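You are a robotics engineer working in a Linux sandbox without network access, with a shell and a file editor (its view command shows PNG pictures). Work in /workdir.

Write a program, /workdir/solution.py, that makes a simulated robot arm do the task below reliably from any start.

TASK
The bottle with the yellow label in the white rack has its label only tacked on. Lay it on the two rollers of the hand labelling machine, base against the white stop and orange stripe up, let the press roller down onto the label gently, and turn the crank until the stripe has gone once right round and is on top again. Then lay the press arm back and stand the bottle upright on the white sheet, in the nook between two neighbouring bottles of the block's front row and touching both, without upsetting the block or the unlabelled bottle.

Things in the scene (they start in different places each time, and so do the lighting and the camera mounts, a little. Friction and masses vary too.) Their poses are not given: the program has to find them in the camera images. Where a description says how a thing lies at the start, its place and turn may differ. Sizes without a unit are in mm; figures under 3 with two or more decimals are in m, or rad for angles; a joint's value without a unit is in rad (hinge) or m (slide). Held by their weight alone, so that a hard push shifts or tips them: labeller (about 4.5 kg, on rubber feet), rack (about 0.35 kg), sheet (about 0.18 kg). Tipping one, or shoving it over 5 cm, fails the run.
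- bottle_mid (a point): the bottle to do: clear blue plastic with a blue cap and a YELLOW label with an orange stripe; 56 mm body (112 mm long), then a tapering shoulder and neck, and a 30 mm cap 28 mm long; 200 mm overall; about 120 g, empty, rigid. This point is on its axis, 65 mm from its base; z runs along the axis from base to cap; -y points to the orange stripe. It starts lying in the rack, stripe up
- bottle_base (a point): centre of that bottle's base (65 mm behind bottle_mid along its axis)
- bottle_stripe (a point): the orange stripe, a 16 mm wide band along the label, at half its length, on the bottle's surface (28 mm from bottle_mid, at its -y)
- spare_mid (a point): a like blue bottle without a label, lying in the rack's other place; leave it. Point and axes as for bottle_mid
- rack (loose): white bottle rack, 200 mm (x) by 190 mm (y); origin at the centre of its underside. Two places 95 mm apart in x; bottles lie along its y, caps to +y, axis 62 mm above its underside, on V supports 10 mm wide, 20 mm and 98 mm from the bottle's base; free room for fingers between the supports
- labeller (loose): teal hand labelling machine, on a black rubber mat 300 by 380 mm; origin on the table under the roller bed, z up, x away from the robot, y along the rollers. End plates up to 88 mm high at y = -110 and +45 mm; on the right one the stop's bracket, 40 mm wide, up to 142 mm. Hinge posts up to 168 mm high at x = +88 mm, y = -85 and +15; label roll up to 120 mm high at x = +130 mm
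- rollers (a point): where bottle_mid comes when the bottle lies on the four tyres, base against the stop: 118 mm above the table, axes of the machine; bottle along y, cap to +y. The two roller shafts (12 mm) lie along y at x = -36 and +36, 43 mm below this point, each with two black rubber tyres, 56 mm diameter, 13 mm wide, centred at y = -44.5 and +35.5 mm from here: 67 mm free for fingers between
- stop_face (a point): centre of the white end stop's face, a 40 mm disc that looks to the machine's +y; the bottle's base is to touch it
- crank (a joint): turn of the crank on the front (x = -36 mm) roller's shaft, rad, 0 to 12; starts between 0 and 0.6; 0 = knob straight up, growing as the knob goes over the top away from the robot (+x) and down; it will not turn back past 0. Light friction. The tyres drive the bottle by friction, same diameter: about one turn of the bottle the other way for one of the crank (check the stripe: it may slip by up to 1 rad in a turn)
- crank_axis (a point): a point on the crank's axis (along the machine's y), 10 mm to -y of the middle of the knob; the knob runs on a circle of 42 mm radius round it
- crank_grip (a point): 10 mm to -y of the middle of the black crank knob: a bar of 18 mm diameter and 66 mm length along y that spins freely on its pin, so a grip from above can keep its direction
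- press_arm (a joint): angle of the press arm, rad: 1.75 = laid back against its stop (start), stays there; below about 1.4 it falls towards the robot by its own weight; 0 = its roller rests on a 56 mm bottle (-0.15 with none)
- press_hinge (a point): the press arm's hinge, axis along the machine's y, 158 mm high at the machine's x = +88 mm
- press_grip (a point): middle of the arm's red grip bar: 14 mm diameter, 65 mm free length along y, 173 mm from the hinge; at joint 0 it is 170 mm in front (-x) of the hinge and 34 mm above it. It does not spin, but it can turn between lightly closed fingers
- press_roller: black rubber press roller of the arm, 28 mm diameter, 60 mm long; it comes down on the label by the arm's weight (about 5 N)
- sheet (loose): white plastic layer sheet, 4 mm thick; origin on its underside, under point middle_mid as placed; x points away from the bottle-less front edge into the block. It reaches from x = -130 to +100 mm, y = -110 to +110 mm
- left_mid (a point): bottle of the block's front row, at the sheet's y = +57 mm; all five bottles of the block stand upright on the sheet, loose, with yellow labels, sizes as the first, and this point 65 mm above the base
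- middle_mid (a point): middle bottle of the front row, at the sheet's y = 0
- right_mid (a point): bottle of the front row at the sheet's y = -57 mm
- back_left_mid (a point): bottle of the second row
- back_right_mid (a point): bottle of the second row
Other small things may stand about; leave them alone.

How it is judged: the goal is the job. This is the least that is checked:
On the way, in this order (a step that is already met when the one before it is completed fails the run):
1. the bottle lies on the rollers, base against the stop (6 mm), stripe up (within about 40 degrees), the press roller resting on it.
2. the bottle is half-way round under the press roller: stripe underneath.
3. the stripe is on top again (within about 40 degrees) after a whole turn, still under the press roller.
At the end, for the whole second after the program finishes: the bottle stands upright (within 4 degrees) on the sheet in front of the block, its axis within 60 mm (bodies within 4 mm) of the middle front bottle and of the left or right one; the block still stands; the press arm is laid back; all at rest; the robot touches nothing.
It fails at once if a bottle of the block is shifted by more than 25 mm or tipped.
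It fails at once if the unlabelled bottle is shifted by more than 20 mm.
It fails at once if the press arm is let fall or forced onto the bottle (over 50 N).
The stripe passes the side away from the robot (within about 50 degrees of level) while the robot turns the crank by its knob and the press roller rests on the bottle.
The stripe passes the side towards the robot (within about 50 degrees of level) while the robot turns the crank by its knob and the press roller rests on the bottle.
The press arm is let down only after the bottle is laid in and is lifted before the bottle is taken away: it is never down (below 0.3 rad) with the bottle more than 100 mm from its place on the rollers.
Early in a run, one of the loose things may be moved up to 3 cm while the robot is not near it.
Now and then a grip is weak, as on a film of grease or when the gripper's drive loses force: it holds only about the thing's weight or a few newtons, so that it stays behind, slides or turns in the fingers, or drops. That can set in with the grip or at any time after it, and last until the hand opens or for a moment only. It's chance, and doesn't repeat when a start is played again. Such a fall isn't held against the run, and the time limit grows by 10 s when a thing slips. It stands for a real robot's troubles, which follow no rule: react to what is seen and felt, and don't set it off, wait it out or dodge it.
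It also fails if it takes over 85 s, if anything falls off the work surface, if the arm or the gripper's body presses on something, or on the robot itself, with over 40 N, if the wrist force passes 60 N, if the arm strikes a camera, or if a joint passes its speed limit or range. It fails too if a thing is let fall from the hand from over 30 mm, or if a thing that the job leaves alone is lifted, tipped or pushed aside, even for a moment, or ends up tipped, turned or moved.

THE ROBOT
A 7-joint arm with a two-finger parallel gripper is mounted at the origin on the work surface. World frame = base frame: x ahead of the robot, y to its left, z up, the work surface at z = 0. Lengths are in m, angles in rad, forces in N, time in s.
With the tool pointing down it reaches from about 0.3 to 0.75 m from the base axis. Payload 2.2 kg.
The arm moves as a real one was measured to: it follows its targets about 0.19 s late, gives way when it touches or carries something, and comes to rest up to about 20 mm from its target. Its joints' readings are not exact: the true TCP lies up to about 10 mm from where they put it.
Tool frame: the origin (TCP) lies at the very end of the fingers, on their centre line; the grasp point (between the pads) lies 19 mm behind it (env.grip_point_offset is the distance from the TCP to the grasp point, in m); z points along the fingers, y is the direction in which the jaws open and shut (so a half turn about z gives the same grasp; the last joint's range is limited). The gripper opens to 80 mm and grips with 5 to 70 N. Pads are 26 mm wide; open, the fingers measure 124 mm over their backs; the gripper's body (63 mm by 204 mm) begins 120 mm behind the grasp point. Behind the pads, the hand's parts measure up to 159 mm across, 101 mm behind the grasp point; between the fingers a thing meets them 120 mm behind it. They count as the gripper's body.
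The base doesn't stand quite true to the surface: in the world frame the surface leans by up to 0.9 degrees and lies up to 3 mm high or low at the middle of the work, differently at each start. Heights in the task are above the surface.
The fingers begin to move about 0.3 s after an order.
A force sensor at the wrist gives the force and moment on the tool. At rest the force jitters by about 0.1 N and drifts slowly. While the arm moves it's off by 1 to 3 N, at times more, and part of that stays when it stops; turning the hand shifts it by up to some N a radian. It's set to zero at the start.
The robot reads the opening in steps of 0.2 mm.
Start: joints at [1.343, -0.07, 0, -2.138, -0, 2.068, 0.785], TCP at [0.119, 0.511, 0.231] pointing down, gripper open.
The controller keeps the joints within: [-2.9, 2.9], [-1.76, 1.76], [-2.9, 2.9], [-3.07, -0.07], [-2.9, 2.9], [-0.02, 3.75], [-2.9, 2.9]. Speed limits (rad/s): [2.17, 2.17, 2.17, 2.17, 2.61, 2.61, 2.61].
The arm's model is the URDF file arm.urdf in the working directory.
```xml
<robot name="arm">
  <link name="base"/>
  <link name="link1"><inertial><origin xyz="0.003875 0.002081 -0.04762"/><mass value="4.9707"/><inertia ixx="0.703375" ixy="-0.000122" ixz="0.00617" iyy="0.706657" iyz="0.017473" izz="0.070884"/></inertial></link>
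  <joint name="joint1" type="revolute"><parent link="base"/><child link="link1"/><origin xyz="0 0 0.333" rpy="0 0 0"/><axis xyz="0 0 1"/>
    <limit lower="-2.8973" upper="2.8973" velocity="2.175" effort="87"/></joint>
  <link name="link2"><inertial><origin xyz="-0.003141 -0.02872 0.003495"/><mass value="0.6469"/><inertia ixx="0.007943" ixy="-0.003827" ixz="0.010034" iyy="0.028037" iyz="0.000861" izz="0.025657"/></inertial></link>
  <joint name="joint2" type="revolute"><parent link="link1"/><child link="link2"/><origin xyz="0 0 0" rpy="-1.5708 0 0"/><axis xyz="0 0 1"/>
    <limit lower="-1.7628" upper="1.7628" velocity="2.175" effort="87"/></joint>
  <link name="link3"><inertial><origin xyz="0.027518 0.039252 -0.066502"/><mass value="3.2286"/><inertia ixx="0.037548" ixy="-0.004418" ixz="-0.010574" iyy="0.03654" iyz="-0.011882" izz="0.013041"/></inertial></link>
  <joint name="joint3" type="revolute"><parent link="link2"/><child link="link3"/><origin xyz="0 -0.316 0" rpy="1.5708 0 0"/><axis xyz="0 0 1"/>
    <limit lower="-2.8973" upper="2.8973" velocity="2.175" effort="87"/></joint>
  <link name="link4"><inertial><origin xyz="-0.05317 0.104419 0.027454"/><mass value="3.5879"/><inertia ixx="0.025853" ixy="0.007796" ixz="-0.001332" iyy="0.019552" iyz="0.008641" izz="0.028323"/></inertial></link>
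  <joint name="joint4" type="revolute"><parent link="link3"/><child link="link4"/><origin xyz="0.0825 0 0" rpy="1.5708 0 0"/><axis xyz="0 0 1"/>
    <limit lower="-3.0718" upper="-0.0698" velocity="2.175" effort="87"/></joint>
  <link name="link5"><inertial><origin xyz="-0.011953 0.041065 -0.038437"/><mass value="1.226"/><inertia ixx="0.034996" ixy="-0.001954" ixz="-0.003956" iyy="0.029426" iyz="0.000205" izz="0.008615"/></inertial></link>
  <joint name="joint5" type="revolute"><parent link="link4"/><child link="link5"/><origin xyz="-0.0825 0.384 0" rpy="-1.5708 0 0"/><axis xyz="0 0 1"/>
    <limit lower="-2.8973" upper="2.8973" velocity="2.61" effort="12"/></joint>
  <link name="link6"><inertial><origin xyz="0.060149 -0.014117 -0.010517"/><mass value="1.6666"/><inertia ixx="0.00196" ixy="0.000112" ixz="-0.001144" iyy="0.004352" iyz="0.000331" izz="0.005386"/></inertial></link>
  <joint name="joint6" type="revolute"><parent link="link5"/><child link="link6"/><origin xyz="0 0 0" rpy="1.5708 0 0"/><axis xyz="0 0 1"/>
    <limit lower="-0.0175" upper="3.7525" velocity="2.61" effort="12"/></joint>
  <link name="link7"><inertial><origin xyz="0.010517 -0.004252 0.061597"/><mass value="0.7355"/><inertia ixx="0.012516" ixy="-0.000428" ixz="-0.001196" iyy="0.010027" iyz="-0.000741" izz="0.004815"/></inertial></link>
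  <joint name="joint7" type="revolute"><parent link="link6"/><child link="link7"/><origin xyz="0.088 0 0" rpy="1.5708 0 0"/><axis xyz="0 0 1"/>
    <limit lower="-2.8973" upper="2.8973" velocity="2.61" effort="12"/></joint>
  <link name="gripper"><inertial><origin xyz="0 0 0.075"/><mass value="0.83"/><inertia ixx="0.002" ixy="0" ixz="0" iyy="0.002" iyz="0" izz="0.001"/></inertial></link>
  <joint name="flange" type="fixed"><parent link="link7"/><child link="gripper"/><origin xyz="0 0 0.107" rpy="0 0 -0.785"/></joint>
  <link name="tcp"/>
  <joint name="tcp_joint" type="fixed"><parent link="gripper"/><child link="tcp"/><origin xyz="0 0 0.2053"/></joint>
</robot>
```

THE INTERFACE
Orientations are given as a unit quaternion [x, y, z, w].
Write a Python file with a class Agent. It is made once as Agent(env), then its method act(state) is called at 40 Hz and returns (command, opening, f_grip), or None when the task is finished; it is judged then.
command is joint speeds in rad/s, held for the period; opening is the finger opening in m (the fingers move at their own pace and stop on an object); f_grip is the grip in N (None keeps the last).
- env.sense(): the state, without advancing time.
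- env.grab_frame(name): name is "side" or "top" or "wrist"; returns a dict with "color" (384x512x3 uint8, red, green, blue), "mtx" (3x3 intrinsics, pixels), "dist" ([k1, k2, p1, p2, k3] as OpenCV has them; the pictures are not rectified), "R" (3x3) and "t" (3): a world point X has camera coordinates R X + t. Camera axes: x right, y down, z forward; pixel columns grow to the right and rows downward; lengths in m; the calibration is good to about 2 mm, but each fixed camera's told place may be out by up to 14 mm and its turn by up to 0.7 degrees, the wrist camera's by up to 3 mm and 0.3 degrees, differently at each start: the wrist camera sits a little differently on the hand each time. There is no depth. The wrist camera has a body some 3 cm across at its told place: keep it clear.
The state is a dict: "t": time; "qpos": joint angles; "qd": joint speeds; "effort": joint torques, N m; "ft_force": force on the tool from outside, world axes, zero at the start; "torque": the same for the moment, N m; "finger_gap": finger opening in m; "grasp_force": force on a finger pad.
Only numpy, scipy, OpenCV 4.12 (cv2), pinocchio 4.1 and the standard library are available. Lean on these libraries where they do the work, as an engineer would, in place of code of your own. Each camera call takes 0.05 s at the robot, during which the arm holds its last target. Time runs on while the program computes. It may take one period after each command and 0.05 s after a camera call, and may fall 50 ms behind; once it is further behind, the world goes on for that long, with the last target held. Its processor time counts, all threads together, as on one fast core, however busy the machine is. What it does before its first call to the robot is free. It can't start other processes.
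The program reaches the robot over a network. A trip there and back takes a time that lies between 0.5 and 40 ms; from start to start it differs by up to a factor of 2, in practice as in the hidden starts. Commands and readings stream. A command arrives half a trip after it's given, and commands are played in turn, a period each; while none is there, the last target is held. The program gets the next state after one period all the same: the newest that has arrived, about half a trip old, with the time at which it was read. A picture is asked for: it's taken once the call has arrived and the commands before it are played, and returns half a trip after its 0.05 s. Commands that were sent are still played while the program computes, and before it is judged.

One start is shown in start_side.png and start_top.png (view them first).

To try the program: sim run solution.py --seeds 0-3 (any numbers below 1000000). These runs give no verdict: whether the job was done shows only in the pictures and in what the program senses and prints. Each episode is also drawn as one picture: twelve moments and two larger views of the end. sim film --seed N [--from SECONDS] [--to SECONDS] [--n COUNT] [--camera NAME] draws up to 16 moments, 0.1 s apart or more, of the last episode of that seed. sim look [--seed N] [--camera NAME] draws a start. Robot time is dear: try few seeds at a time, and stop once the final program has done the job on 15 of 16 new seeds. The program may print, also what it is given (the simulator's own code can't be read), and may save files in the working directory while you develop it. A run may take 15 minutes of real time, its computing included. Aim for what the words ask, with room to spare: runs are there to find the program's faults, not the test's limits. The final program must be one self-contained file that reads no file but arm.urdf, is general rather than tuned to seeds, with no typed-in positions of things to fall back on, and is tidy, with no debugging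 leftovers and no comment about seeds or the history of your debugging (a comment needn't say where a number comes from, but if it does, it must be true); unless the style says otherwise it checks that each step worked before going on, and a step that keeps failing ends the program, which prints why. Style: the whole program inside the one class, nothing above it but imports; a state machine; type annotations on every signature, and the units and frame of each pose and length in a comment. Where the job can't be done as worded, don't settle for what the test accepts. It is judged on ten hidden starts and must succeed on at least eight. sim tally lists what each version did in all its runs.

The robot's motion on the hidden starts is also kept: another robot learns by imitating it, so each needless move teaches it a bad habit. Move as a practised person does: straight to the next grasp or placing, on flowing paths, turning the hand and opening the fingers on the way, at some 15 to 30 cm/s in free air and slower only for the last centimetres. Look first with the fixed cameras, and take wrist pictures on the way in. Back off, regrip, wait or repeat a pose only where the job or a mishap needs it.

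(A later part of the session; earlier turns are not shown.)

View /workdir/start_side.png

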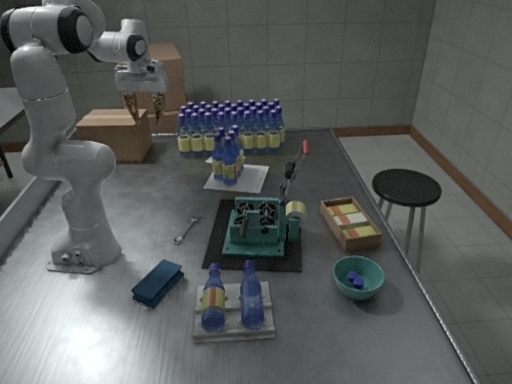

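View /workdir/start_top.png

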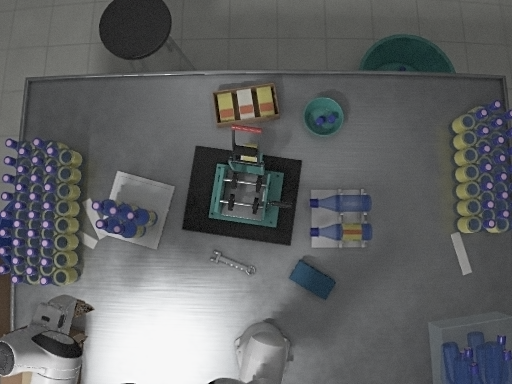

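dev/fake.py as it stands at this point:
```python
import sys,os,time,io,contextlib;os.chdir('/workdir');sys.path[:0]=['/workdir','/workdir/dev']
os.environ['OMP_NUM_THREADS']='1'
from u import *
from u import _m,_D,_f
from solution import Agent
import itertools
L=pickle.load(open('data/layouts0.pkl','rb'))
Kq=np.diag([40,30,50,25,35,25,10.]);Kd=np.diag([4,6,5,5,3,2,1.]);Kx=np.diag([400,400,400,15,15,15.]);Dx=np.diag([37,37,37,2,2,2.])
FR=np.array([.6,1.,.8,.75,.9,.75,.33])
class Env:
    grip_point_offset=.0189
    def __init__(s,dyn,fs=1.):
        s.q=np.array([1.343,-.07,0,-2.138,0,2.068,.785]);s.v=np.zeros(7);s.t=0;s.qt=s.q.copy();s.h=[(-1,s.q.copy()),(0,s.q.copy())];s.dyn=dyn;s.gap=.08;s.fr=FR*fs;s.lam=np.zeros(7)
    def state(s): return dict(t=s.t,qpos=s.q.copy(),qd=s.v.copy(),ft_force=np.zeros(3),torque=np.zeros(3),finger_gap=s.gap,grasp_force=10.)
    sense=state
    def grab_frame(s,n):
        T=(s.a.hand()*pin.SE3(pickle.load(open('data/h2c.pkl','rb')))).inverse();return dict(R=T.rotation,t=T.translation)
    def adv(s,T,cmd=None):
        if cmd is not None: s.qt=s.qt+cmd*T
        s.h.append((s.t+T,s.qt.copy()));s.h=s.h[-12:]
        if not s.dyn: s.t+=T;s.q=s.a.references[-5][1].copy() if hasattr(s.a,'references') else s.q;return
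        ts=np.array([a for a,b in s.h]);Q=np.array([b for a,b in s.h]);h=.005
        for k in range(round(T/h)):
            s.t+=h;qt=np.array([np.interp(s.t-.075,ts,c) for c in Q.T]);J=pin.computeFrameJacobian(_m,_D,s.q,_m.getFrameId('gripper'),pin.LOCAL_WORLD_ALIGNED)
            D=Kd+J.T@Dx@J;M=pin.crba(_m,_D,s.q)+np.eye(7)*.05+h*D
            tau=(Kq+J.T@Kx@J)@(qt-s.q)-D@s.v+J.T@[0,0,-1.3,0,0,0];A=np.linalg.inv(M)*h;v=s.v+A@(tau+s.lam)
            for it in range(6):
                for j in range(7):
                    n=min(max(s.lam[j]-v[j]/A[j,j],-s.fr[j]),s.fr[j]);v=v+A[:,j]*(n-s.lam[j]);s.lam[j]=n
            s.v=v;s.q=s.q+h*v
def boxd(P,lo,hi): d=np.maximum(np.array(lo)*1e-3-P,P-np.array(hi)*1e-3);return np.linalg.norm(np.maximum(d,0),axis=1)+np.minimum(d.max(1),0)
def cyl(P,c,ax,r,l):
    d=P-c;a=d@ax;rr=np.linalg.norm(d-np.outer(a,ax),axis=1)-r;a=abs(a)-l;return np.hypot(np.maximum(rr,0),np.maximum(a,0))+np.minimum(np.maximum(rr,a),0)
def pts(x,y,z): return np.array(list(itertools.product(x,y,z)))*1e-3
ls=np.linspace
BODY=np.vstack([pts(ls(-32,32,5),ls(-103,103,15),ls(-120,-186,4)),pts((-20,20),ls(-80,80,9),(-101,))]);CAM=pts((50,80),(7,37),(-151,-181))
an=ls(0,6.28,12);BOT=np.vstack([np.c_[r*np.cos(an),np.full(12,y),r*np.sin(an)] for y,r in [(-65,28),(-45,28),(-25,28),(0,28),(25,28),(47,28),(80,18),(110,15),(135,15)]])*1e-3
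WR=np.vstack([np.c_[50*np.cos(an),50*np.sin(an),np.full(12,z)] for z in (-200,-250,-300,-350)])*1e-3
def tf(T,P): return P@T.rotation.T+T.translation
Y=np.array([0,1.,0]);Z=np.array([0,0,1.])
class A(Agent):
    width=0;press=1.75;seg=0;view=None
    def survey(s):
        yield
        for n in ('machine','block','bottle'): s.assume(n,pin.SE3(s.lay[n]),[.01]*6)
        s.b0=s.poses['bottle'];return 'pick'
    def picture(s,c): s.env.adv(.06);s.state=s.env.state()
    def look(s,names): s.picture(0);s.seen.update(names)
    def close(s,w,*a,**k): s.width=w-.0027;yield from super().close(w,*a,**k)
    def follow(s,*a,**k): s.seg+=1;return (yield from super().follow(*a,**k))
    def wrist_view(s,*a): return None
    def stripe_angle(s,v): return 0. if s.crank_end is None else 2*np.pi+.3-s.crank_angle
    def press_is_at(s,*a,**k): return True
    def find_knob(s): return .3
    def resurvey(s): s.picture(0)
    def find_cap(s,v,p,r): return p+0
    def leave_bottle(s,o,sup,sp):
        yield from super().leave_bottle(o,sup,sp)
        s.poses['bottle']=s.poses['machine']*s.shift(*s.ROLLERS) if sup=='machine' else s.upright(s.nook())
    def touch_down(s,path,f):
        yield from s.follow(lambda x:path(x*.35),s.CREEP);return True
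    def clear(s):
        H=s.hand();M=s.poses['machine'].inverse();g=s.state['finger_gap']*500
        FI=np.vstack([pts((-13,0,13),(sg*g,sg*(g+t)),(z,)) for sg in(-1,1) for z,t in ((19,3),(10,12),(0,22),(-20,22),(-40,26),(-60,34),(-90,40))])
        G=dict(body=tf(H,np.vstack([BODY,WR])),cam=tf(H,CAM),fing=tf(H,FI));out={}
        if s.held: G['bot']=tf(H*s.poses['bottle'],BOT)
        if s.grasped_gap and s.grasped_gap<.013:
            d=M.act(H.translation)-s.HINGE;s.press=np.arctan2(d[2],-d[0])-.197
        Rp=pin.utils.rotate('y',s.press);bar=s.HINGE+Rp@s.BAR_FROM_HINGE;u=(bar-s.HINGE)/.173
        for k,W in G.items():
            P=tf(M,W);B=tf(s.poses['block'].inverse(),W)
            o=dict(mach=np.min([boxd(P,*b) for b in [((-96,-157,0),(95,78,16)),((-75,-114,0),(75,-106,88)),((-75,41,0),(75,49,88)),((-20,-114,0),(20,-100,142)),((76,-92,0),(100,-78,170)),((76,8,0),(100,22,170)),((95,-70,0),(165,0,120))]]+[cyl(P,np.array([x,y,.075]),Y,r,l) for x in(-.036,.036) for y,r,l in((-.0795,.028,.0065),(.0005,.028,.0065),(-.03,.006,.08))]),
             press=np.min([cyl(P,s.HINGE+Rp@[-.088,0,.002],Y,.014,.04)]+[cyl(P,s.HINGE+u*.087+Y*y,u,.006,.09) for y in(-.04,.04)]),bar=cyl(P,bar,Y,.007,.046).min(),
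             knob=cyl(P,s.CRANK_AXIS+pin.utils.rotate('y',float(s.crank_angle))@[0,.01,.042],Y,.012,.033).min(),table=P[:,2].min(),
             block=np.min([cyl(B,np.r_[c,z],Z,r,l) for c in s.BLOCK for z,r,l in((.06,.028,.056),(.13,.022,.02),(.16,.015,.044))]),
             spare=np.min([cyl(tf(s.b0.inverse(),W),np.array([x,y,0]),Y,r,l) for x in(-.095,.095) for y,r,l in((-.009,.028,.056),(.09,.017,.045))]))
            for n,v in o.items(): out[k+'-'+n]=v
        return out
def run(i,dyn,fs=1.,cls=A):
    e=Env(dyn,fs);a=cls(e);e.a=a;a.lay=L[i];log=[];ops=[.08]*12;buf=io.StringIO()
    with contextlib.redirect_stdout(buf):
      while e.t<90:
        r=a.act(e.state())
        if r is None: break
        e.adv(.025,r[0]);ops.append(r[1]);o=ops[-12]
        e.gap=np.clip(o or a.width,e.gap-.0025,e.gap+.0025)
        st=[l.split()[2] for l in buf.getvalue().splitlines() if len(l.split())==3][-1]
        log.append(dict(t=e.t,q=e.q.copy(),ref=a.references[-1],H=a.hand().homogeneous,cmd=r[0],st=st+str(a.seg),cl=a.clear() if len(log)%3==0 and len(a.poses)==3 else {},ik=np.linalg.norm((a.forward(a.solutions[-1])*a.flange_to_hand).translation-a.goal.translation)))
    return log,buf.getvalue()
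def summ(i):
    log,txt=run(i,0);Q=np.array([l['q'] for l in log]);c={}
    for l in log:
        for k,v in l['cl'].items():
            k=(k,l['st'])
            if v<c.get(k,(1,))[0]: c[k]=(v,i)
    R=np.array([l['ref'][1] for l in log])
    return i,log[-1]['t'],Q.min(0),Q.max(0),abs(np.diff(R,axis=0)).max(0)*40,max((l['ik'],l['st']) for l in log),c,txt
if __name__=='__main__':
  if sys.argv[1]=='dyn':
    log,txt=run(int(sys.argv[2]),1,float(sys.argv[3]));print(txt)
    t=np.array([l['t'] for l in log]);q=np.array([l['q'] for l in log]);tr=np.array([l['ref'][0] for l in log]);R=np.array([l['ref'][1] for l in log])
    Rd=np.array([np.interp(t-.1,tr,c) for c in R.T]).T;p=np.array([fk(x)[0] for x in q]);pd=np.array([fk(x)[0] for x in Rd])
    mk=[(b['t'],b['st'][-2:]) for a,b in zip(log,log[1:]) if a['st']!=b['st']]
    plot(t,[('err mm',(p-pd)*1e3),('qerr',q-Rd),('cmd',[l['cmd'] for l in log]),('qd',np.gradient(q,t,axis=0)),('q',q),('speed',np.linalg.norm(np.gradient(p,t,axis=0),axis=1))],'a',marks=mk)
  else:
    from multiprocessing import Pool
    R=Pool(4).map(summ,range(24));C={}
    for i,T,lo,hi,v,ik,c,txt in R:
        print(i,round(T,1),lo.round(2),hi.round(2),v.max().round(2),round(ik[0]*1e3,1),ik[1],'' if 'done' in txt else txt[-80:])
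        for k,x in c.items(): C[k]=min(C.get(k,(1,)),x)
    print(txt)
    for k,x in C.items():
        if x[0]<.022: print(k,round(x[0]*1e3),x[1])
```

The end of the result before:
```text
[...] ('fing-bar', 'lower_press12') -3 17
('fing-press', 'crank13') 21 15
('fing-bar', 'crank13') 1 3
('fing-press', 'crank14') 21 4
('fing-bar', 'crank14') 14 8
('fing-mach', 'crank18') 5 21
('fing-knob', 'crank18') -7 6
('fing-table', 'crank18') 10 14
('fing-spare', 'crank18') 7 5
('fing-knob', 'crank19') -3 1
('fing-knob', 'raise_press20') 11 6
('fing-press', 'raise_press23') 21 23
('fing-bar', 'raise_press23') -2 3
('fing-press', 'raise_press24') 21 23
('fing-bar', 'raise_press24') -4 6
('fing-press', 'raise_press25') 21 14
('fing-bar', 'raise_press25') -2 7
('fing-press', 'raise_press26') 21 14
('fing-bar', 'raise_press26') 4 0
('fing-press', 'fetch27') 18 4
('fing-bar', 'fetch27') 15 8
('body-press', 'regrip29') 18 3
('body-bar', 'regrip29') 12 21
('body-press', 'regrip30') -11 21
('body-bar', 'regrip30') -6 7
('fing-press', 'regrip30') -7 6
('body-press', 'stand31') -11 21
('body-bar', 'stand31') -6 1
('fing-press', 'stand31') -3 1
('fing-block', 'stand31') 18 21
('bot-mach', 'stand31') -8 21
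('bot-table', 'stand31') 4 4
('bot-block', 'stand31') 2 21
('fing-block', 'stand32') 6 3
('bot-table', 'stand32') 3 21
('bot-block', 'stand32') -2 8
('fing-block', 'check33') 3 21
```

```bash
cd /workdir && python3 - <<'P'
s=open('dev/fake.py').read()
s=s.replace("s.q=s.a.references[-5][1].copy() if hasattr(s.a,'references') else s.q;return","T_,P_=map(np.array,zip(*s.a.references));s.q=np.array([np.interp(s.t-.1,T_,c) for c in P_.T]);return")
open('dev/fake.py','w').write(s)
P
python3 dev/fake.py kin 2>&1 | tail -120; python3 dev/fake.py dyn 4 1
```

```text
0 38.6 [-0.84 -0.74 -0.04 -2.72 -0.6   1.61 -1.98] [ 1.34  0.5   0.04 -1.65  0.83  2.7   0.79] 1.75 0.0 crank14 
1 38.1 [-0.55 -0.58 -0.03 -2.76 -0.6   1.45 -1.76] [ 1.34  0.73  0.06 -1.18  0.7   2.71  0.79] 1.76 0.0 crank14 
2 38.7 [-0.79 -0.68 -0.04 -2.6  -0.59  1.57 -1.68] [ 1.34  0.62  0.05 -1.49  0.8   2.68  0.82] 1.7 0.0 crank14 
3 38.2 [-0.69 -0.65 -0.04 -2.58 -0.7   1.37 -1.71] [ 1.34  0.74  0.06 -1.14  0.67  2.66  0.79] 1.36 0.0 crank14 
4 37.7 [-0.65 -0.8  -0.04 -2.77 -0.55  1.52 -1.69] [ 1.34  0.64  0.04 -1.52  0.96  2.87  0.83] 1.85 0.0 crank14 
5 38.0 [-0.64 -0.64 -0.04 -2.69 -0.52  1.36 -1.73] [ 1.34  0.8   0.06 -1.07  0.68  2.78  0.82] 1.72 0.0 crank14 
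6 37.9 [-0.61 -0.66 -0.03 -2.79 -0.58  1.51 -1.85] [ 1.34  0.52  0.04 -1.52  0.72  2.71  0.79] 1.83 0.0 crank14 
7 38.9 [-0.75 -0.66 -0.04 -2.58 -0.57  1.53 -1.66] [ 1.34  0.67  0.05 -1.47  0.8   2.66  0.8 ] 1.76 0.0 crank14 
8 38.5 [-0.63 -0.59 -0.03 -2.77 -0.6   1.63 -1.76] [ 1.34  0.58  0.05 -1.68  0.86  2.71  0.79] 1.78 0.0 crank14 
9 38.2 [-0.57 -0.56 -0.04 -2.56 -0.7   1.57 -1.7 ] [ 1.34  0.61  0.05 -1.42  0.78  2.66  0.79] 1.36 0.0 crank14 
10 38.3 [-0.74 -0.68 -0.04 -2.67 -0.62  1.63 -2.06] [ 1.34  0.52  0.04 -1.6   0.83  2.69  0.78] 1.67 0.0 crank14 
11 38.2 [-0.83 -0.78 -0.03 -2.74 -0.59  1.39 -1.99] [ 1.34  0.68  0.05 -1.25  0.68  2.7   0.79] 1.78 0.0 crank14 
12 38.2 [-0.59 -0.59 -0.04 -2.7  -0.56  1.56 -1.72] [ 1.34  0.57  0.05 -1.53  0.8   2.69  0.79] 1.84 0.0 crank14 
13 37.9 [-0.62 -0.7  -0.05 -2.66 -0.59  1.4  -1.66] [ 1.34  0.75  0.06 -1.13  0.69  2.78  0.79] 1.69 0.0 crank14 
14 38.5 [-0.81 -0.71 -0.04 -2.61 -0.83  1.35 -1.92] [ 1.34  0.74  0.04 -1.44  0.6   2.65  0.79] 1.64 0.0 fetch23 
15 38.1 [-0.55 -0.57 -0.04 -2.66 -0.55  1.51 -1.7 ] [ 1.34  0.65  0.06 -1.32  0.75  2.68  0.79] 1.84 0.0 crank14 
16 38.8 [-0.76 -0.67 -0.04 -2.62 -0.62  1.57 -1.7 ] [ 1.34  0.59  0.05 -1.5   0.79  2.68  0.79] 1.64 0.0 crank14 
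17 38.2 [-0.65 -0.62 -0.03 -2.73 -0.65  1.68 -1.76] [ 1.34  0.47  0.04 -1.68  0.9   2.7   0.79] 1.61 0.0 crank14 
18 38.2 [-0.6  -0.6  -0.04 -2.71 -0.53  1.51 -1.72] [ 1.34  0.61  0.04 -1.58  0.82  2.69  0.79] 1.94 0.0 crank14 
19 38.0 [-0.63 -0.65 -0.04 -2.64 -0.56  1.52 -1.69] [ 1.34  0.64  0.04 -1.53  0.78  2.72  0.79] 1.83 0.0 crank14 
20 38.8 [-0.96 -0.81 -0.02 -2.83 -0.7   1.62 -2.12] [ 1.34  0.51  0.03 -1.79  0.81  2.72  0.79] 1.49 0.0 crank14 
21 38.3 [-0.56 -0.55 -0.04 -2.61 -0.58  1.07 -1.68] [ 1.34  1.23  0.09 -0.6   0.7   2.67  0.79] 1.74 134.1 stand25 
22 38.1 [-0.76 -0.73 -0.03 -2.75 -0.69  1.59 -1.89] [ 1.34  0.49  0.05 -1.57  0.78  2.71  0.79] 1.49 0.0 crank14 
23 37.8 [-0.56 -0.64 -0.03 -2.74 -0.52  1.51 -1.73] [ 1.34  0.58  0.05 -1.48  0.8   2.76  0.79] 1.96 0.0 crank14 
  0.0 s  survey
  0.0 s  pick
  5.1 s  load
  9.3 s  lower_press
 15.3 s  crank
 23.2 s  raise_press
 29.0 s  fetch
 31.9 s  stand
 37.0 s  check
 37.9 s  gaps to the neighbours: 0.0 and 0.0 mm
 37.9 s  done

('fing-spare', 'pick2') 7 20
('fing-spare', 'load3') 17 21
('fing-spare', 'load4') 17 20
('fing-mach', 'load5') 19 15
('bot-mach', 'load5') 10 14
('body-press', 'load6') 16 21
('fing-mach', 'load6') 6 20
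('bot-mach', 'load6') -2 23
('body-press', 'load7') 16 21
('fing-mach', 'load7') 11 9
('fing-mach', 'lower_press8') 15 19
('fing-press', 'lower_press9') 21 23
('fing-bar', 'lower_press9') 1 23
('fing-press', 'lower_press10') 21 14
('fing-bar', 'lower_press10') -2 23
('fing-press', 'lower_press11') 21 23
('fing-bar', 'lower_press11') -3 9
('fing-press', 'lower_press12') 21 23
('fing-bar', 'lower_press12') -3 22
('fing-press', 'crank13') 21 23
('fing-bar', 'crank13') 1 3
('fing-press', 'crank14') 21 8
('fing-bar', 'crank14') 14 8
('fing-mach', 'crank15') 5 7
('fing-knob', 'crank15') -7 14
('fing-table', 'crank15') 10 20
('fing-spare', 'crank15') 8 5
('fing-knob', 'crank16') -3 1
('fing-knob', 'raise_press17') 11 6
('fing-press', 'raise_press18') 21 23
('fing-bar', 'raise_press18') -2 2
('fing-press', 'raise_press19') 21 23
('fing-bar', 'raise_press19') -4 6
('fing-press', 'raise_press20') 21 14
('fing-bar', 'raise_press20') -2 2
('fing-press', 'raise_press21') 21 23
('fing-bar', 'raise_press21') 3 14
('fing-press', 'fetch22') 18 5
('fing-bar', 'fetch22') 16 0
('bot-mach', 'stand24') 0 14
('bot-mach', 'stand25') 0 14
('bot-block', 'stand25') 6 21
('fing-block', 'stand26') -18 21
('bot-table', 'stand26') -50 21
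('bot-block', 'stand26') -25 21
('fing-block', 'stand27') 6 21
('bot-table', 'stand27') -18 21
('bot-block', 'stand27') -18 21
('fing-block', 'check28') 3 14
  0.0 s  survey
  0.0 s  pick
  5.0 s  load
  9.3 s  lower_press
 15.3 s  crank
 23.2 s  raise_press
 28.9 s  fetch
 31.9 s  stand
 36.9 s  check
 37.8 s  gaps to the neighbours: -0.0 and 0.0 mm
 37.8 s  done
```

```bash
cd /workdir && python3 - <<'P'
import sys;sys.path[:0]=['dev'];sys.argv=['x']
from fake import *
for i in range(24):
    M,B=pin.SE3(L[i]['machine']),pin.SE3(L[i]['block']);r=M.inverse()*B
    print(i,B.translation[:2].round(3),'r %.3f'%np.linalg.norm(B.translation[:2]),'yaw %.0f'%np.degrees(np.arctan2(B.rotation[1,0],B.rotation[0,0])),'bear %.0f'%np.degrees(np.arctan2(B.translation[1],B.translation[0])),'in machine',r.translation[:2].round(3),'robot in block',B.actInv(np.zeros(3))[:2].round(3))
for i in (21,14):
  log,txt=run(i,0)
  for l in log[::6]:
    if l['st'].startswith(('stand','check')): print(round(l['t'],2),l['st'],l['H'][:3,3].round(3),l['H'][:3,2].round(2),l['q'].round(2),round(l['ik']*1e3,1),{k:round(v*1e3) for k,v in l['cl'].items() if v<.025})
P
```

View /workdir/start_top.png

```text
0 [0.473 0.431] r 0.640 yaw 148 bear 42 in machine [-0.106  0.409] robot in block [0.169 0.617]
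1 [0.457 0.48 ] r 0.663 yaw 165 bear 46 in machine [-0.012  0.372] robot in block [0.32 0.58]
2 [0.483 0.424] r 0.643 yaw 150 bear 41 in machine [-0.121  0.374] robot in block [0.203 0.61 ]
3 [0.526 0.364] r 0.640 yaw 158 bear 35 in machine [-0.021  0.357] robot in block [0.355 0.533]
4 [0.389 0.461] r 0.603 yaw 144 bear 50 in machine [-0.196  0.356] robot in block [0.043 0.601]
5 [0.536 0.393] r 0.665 yaw 158 bear 36 in machine [-0.012  0.346] robot in block [0.345 0.568]
6 [0.427 0.431] r 0.607 yaw 163 bear 45 in machine [-0.069  0.342] robot in block [0.278 0.539]
7 [0.416 0.465] r 0.624 yaw 157 bear 48 in machine [-0.166  0.36 ] robot in block [0.202 0.59 ]
8 [0.491 0.442] r 0.661 yaw 144 bear 42 in machine [-0.039  0.394] robot in block [0.134 0.647]
9 [0.525 0.415] r 0.670 yaw 148 bear 38 in machine [-0.009  0.377] robot in block [0.221 0.632]
10 [0.49  0.388] r 0.625 yaw 144 bear 38 in machine [-0.082  0.363] robot in block [0.166 0.603]
11 [0.497 0.367] r 0.618 yaw 161 bear 36 in machine [-0.06   0.336] robot in block [0.354 0.506]
12 [0.512 0.412] r 0.657 yaw 147 bear 39 in machine [-0.04   0.331] robot in block [0.204 0.624]
13 [0.498 0.432] r 0.659 yaw 161 bear 41 in machine [-0.092  0.355] robot in block [0.334 0.569]
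14 [0.447 0.298] r 0.537 yaw 166 bear 34 in machine [-0.063  0.359] robot in block [0.36  0.399]
15 [0.509 0.429] r 0.666 yaw 154 bear 40 in machine [-0.069  0.348] robot in block [0.273 0.608]
16 [0.492 0.422] r 0.648 yaw 150 bear 41 in machine [-0.072  0.367] robot in block [0.219 0.61 ]
17 [0.474 0.418] r 0.632 yaw 140 bear 41 in machine [-0.054  0.395] robot in block [0.1   0.624]
18 [0.396 0.454] r 0.603 yaw 156 bear 49 in machine [-0.156  0.333] robot in block [0.18  0.575]
19 [0.423 0.442] r 0.611 yaw 158 bear 46 in machine [-0.159  0.344] robot in block [0.222 0.57 ]
20 [0.447 0.378] r 0.585 yaw 149 bear 40 in machine [-0.019  0.382] robot in block [0.189 0.554]
21 [0.558 0.389] r 0.681 yaw 165 bear 35 in machine [-0.035  0.336] robot in block [0.438 0.521]
22 [0.493 0.402] r 0.636 yaw 150 bear 39 in machine [0.008 0.376] robot in block [0.221 0.596]
23 [0.461 0.466] r 0.655 yaw 156 bear 45 in machine [-0.082  0.353] robot in block [0.231 0.613]
32.48 stand24 [0.562 0.137 0.118] [-0.09 -0.7  -0.71] [ 0.56  0.62 -0.04 -1.6  -0.58  1.67  0.08] 0.0 {'bot-mach': 0}
32.63 stand24 [0.562 0.137 0.123] [-0.09 -0.7  -0.71] [ 0.56  0.61 -0.04 -1.6  -0.58  1.66  0.08] 0.0 {'bot-mach': 0}
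32.78 stand25 [0.562 0.137 0.142] [-0.09 -0.7  -0.71] [ 0.56  0.59 -0.04 -1.59 -0.58  1.63  0.06] 0.0 {'bot-mach': 0}
32.99 stand25 [0.562 0.137 0.167] [-0.09 -0.7  -0.71] [ 0.56  0.55 -0.04 -1.58 -0.58  1.59  0.03] 0.0 {'bot-mach': 0}
33.14 stand25 [0.561 0.141 0.198] [-0.09 -0.68 -0.73] [ 0.55  0.5  -0.03 -1.57 -0.56  1.56 -0.03] 0.0 {'bot-mach': 23}
33.29 stand25 [0.559 0.151 0.235] [-0.09 -0.61 -0.79] [ 0.53  0.42 -0.02 -1.56 -0.49  1.55 -0.14] 0.0 {}
33.44 stand25 [0.557 0.163 0.265] [-0.09 -0.52 -0.85] [ 0.51  0.37 -0.02 -1.54 -0.41  1.55 -0.27] 0.0 {}
33.59 stand25 [0.557 0.174 0.289] [-0.1  -0.42 -0.9 ] [ 0.48  0.33 -0.01 -1.5  -0.32  1.54 -0.39] 0.0 {}
33.8 stand25 [0.557 0.189 0.316] [-0.13 -0.29 -0.95] [ 0.44  0.31 -0.01 -1.45 -0.2   1.52 -0.54] 0.0 {}
33.95 stand25 [0.558 0.195 0.326] [-0.14 -0.22 -0.97] [ 0.41  0.32 -0.01 -1.41 -0.13  1.5  -0.63] 0.0 {}
34.1 stand25 [0.561 0.205 0.34 ] [-0.17 -0.11 -0.98] [ 0.37  0.33 -0.   -1.34 -0.03  1.47 -0.74] 0.0 {}
34.25 stand25 [0.565 0.214 0.35 ] [-0.21 -0.01 -0.98] [ 0.32  0.37  0.   -1.27  0.07  1.43 -0.84] 0.0 {}
34.4 stand25 [0.571 0.224 0.356] [-0.25  0.09 -0.96] [ 0.28  0.42  0.01 -1.18  0.18  1.38 -0.93] 0.0 {}
34.55 stand25 [0.578 0.235 0.358] [-0.3   0.18 -0.94] [ 0.24  0.5   0.02 -1.07  0.27  1.32 -1.01] 0.0 {}
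34.7 stand25 [0.587 0.248 0.355] [-0.35  0.27 -0.9 ] [ 0.21  0.6   0.03 -0.94  0.37  1.26 -1.08] 22.4 {}
34.85 stand25 [0.597 0.264 0.342] [-0.41  0.35 -0.84] [ 0.18  0.76  0.04 -0.77  0.47  1.18 -1.12] 101.5 {}
35.06 stand25 [0.593 0.283 0.295] [-0.52  0.4  -0.75] [ 0.17  0.95  0.06 -0.62  0.56  1.1  -1.13] 131.6 {}
35.27 stand26 [0.558 0.308 0.193] [-0.7   0.42 -0.58] [ 0.18  1.15  0.08 -0.6   0.63  1.07 -1.14] 125.5 {'fing-block': -9, 'bot-table': 7, 'bot-block': -18}
35.42 stand26 [0.548 0.317 0.162] [-0.73  0.43 -0.54] [ 0.19  1.21  0.09 -0.6   0.64  1.08 -1.16] 98.7 {'fing-block': -14, 'bot-table': -23, 'bot-block': -25}
35.57 stand26 [0.549 0.326 0.135] [-0.72  0.43 -0.54] [ 0.2   1.23  0.09 -0.6   0.64  1.12 -1.19] 66.3 {'fing-block': -13, 'bot-table': -50, 'bot-block': -23}
35.78 stand26 [0.565 0.331 0.139] [-0.68  0.45 -0.58] [ 0.2   1.21  0.08 -0.6   0.63  1.17 -1.21] 24.0 {'fing-block': -18, 'bot-table': -48, 'bot-block': -17}
35.93 stand26 [0.581 0.335 0.154] [-0.63  0.46 -0.62] [ 0.2   1.18  0.08 -0.6   0.62  1.21 -1.24] 0.0 {'fing-block': -6, 'bot-table': -34, 'bot-block': -25}
36.14 stand27 [0.599 0.34  0.173] [-0.57  0.48 -0.67] [ 0.21  1.14  0.08 -0.61  0.62  1.25 -1.27] 0.0 {'fing-block': 11, 'bot-table': -14, 'bot-block': -12}
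36.29 stand27 [0.607 0.344 0.186] [-0.54  0.49 -0.69] [ 0.21  1.08  0.07 -0.66  0.62  1.3  -1.29] 0.0 {'fing-block': 19, 'bot-table': 0, 'bot-block': 4}
36.44 stand27 [0.608 0.346 0.193] [-0.52  0.49 -0.7 ] [ 0.21  1.03  0.07 -0.74  0.61  1.34 -1.32] 0.0 {'fing-block': 19, 'bot-table': 6, 'bot-block': 7}
36.59 stand27 [0.604 0.347 0.193] [-0.52  0.49 -0.7 ] [ 0.22  1.    0.07 -0.8   0.62  1.36 -1.33] 0.0 {'fing-block': 15, 'bot-table': 7, 'bot-block': 4}
36.74 stand27 [0.601 0.348 0.193] [-0.52  0.49 -0.7 ] [ 0.22  0.97  0.07 -0.84  0.62  1.38 -1.34] 0.0 {'fing-block': 12, 'bot-table': 6, 'bot-block': 1}
36.89 stand27 [0.598 0.349 0.192] [-0.52  0.49 -0.7 ] [ 0.22  0.95  0.07 -0.88  0.62  1.39 -1.35] 0.0 {'fing-block': 8, 'bot-table': 6, 'bot-block': -1}
37.04 stand27 [0.596 0.349 0.19 ] [-0.52  0.49 -0.7 ] [ 0.22  0.95  0.07 -0.9   0.62  1.4  -1.35] 0.0 {'fing-block': 7, 'bot-table': 4, 'bot-block': -2}
37.19 stand27 [0.596 0.349 0.189] [-0.52  0.49 -0.7 ] [ 0.22  0.95  0.07 -0.9   0.62  1.4  -1.35] 0.0 {'fing-block': 7, 'bot-table': 3, 'bot-block': -2}
37.34 stand27 [0.596 0.349 0.189] [-0.52  0.49 -0.7 ] [ 0.22  0.95  0.07 -0.9   0.62  1.4  -1.35] 0.0 {'fing-block': 7, 'bot-table': 3, 'bot-block': -2}
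37.49 check28 [0.596 0.349 0.189] [-0.52  0.49 -0.7 ] [ 0.22  0.95  0.07 -0.9   0.62  1.4  -1.35] 0.0 {'fing-block': 4}
37.64 check28 [0.597 0.349 0.19 ] [-0.52  0.49 -0.7 ] [ 0.22  0.95  0.07 -0.88  0.62  1.39 -1.35] 25.8 {'fing-block': 3}
37.79 check28 [0.603 0.343 0.197] [-0.52  0.49 -0.7 ] [ 0.21  1.    0.07 -0.78  0.62  1.34 -1.32] 94.3 {'fing-block': 9}
37.94 check28 [0.601 0.33  0.195] [-0.56  0.48 -0.67] [ 0.19  1.1   0.08 -0.64  0.62  1.23 -1.27] 96.4 {'fing-block': 9}
38.09 check28 [0.579 0.316 0.173] [-0.64  0.46 -0.61] [ 0.17  1.17  0.08 -0.6   0.63  1.14 -1.23] 96.4 {'fing-block': 4}
38.24 check28 [0.567 0.311 0.163] [-0.68  0.45 -0.58] [ 0.17  1.18  0.08 -0.6   0.63  1.12 -1.21] 96.4 {'fing-block': 3}
32.78 stand24 [0.54  0.035 0.118] [ 0.08 -0.7  -0.71] [ 0.42  0.34 -0.04 -2.08 -0.83  1.99  0.01] 0.0 {'bot-mach': 0}
32.93 stand24 [0.54  0.035 0.121] [ 0.08 -0.7  -0.71] [ 0.42  0.33 -0.03 -2.08 -0.83  1.99  0.  ] 0.0 {'bot-mach': 0}
33.08 stand25 [0.541 0.035 0.138] [ 0.08 -0.7  -0.71] [ 0.42  0.29 -0.03 -2.08 -0.82  1.96 -0.02] 0.0 {'bot-mach': 0}
33.29 stand25 [0.541 0.035 0.166] [ 0.08 -0.7  -0.71] [ 0.42  0.25 -0.02 -2.07 -0.8   1.92 -0.06] 0.0 {'bot-mach': 0}
33.44 stand25 [0.54  0.037 0.192] [ 0.08 -0.69 -0.72] [ 0.42  0.19 -0.02 -2.06 -0.76  1.89 -0.14] 0.0 {'bot-mach': 19}
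33.59 stand25 [0.535 0.046 0.23 ] [ 0.07 -0.63 -0.78] [ 0.4   0.11 -0.01 -2.04 -0.66  1.86 -0.28] 0.0 {}
33.74 stand25 [0.53  0.058 0.263] [ 0.04 -0.53 -0.85] [ 0.37  0.04 -0.   -2.01 -0.54  1.84 -0.45] 0.0 {}
33.89 stand25 [0.525 0.07  0.289] [ 0.01 -0.43 -0.9 ] [ 0.34  0.01 -0.   -1.96 -0.41  1.81 -0.61] 0.0 {}
34.1 stand25 [0.52  0.085 0.317] [-0.04 -0.29 -0.96] [ 0.3  -0.01 -0.   -1.89 -0.26  1.75 -0.78] 0.0 {}
34.25 stand25 [0.519 0.092 0.327] [-0.07 -0.22 -0.97] [ 0.27 -0.   -0.   -1.84 -0.17  1.7  -0.88] 0.0 {}
34.4 stand25 [0.517 0.103 0.341] [-0.12 -0.11 -0.99] [ 0.23  0.02 -0.   -1.76 -0.06  1.64 -1.  ] 0.0 {}
34.55 stand25 [0.516 0.114 0.351] [-0.17 -0.   -0.98] [ 0.19  0.06  0.   -1.69  0.05  1.57 -1.1 ] 0.0 {}
34.7 stand25 [0.517 0.126 0.357] [-0.23  0.1  -0.97] [ 0.15  0.11  0.   -1.62  0.15  1.5  -1.2 ] 0.0 {}
34.85 stand25 [0.518 0.139 0.358] [-0.29  0.2  -0.94] [ 0.12  0.17  0.01 -1.55  0.25  1.44 -1.28] 0.0 {}
35.0 stand25 [0.519 0.155 0.352] [-0.36  0.29 -0.89] [ 0.09  0.24  0.01 -1.49  0.35  1.38 -1.35] 0.0 {}
35.21 stand25 [0.522 0.183 0.33 ] [-0.44  0.39 -0.81] [ 0.08  0.34  0.02 -1.45  0.46  1.35 -1.43] 0.0 {}
35.36 stand25 [0.524 0.2   0.312] [-0.48  0.43 -0.77] [ 0.08  0.4   0.02 -1.44  0.51  1.35 -1.47] 0.0 {}
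35.57 stand26 [0.524 0.23  0.27 ] [-0.52  0.47 -0.71] [ 0.1   0.47  0.03 -1.46  0.56  1.4  -1.52] 0.0 {}
35.72 stand26 [0.524 0.243 0.242] [-0.53  0.48 -0.7 ] [ 0.12  0.51  0.03 -1.49  0.58  1.45 -1.55] 0.0 {}
35.87 stand26 [0.521 0.249 0.219] [-0.53  0.48 -0.7 ] [ 0.13  0.52  0.03 -1.52  0.58  1.49 -1.57] 0.0 {}
36.08 stand26 [0.518 0.251 0.209] [-0.53  0.48 -0.7 ] [ 0.13  0.52  0.03 -1.55  0.58  1.51 -1.58] 0.0 {'bot-table': 22}
36.23 stand26 [0.513 0.252 0.202] [-0.53  0.48 -0.7 ] [ 0.13  0.51  0.03 -1.58  0.58  1.53 -1.59] 0.0 {'bot-table': 15, 'bot-block': 22}
36.44 stand27 [0.506 0.254 0.196] [-0.53  0.48 -0.7 ] [ 0.14  0.49  0.03 -1.61  0.59  1.56 -1.59] 0.0 {'bot-table': 10, 'bot-block': 16}
36.59 stand27 [0.5   0.255 0.193] [-0.53  0.48 -0.7 ] [ 0.14  0.48  0.03 -1.64  0.59  1.57 -1.6 ] 0.0 {'fing-block': 22, 'bot-table': 7, 'bot-block': 10}
36.74 stand27 [0.495 0.256 0.193] [-0.53  0.48 -0.7 ] [ 0.15  0.47  0.03 -1.66  0.59  1.58 -1.6 ] 0.0 {'fing-block': 18, 'bot-table': 7, 'bot-block': 6}
36.89 stand27 [0.492 0.257 0.193] [-0.53  0.48 -0.7 ] [ 0.15  0.46  0.03 -1.68  0.6   1.58 -1.6 ] 0.0 {'fing-block': 14, 'bot-table': 7, 'bot-block': 3}
37.04 stand27 [0.488 0.258 0.193] [-0.53  0.48 -0.7 ] [ 0.15  0.45  0.03 -1.69  0.6   1.59 -1.61] 0.0 {'fing-block': 10, 'bot-table': 6, 'bot-block': 0}
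37.19 stand27 [0.486 0.259 0.191] [-0.53  0.48 -0.7 ] [ 0.16  0.44  0.03 -1.71  0.6   1.6  -1.61] 0.0 {'fing-block': 8, 'bot-table': 5, 'bot-block': -2}
37.34 stand27 [0.485 0.259 0.19 ] [-0.53  0.48 -0.7 ] [ 0.16  0.44  0.03 -1.71  0.6   1.6  -1.61] 0.0 {'fing-block': 7, 'bot-table': 3, 'bot-block': -2}
37.49 stand27 [0.485 0.259 0.189] [-0.53  0.48 -0.7 ] [ 0.16  0.44  0.03 -1.71  0.6   1.6  -1.61] 0.0 {'fing-block': 7, 'bot-table': 3, 'bot-block': -2}
37.64 stand27 [0.485 0.259 0.189] [-0.53  0.48 -0.7 ] [ 0.16  0.44  0.03 -1.71  0.6   1.6  -1.61] 0.0 {'fing-block': 6, 'bot-table': 3, 'bot-block': -2}
37.79 check28 [0.485 0.259 0.189] [-0.53  0.48 -0.7 ] [ 0.16  0.44  0.03 -1.71  0.6   1.6  -1.61] 0.0 {'fing-block': 3}
37.94 check28 [0.487 0.257 0.191] [-0.53  0.48 -0.7 ] [ 0.15  0.45  0.03 -1.7   0.6   1.59 -1.61] 0.0 {'fing-block': 4}
38.09 check28 [0.496 0.25  0.203] [-0.53  0.48 -0.7 ] [ 0.13  0.46  0.03 -1.64  0.59  1.55 -1.6 ] 0.0 {'fing-block': 14}
38.24 check28 [0.509 0.238 0.22 ] [-0.53  0.48 -0.7 ] [ 0.11  0.48  0.03 -1.57  0.57  1.49 -1.59] 0.0 {}
38.39 check28 [0.518 0.229 0.232] [-0.53  0.48 -0.7 ] [ 0.1   0.49  0.03 -1.52  0.57  1.45 -1.58] 0.0 {}
```

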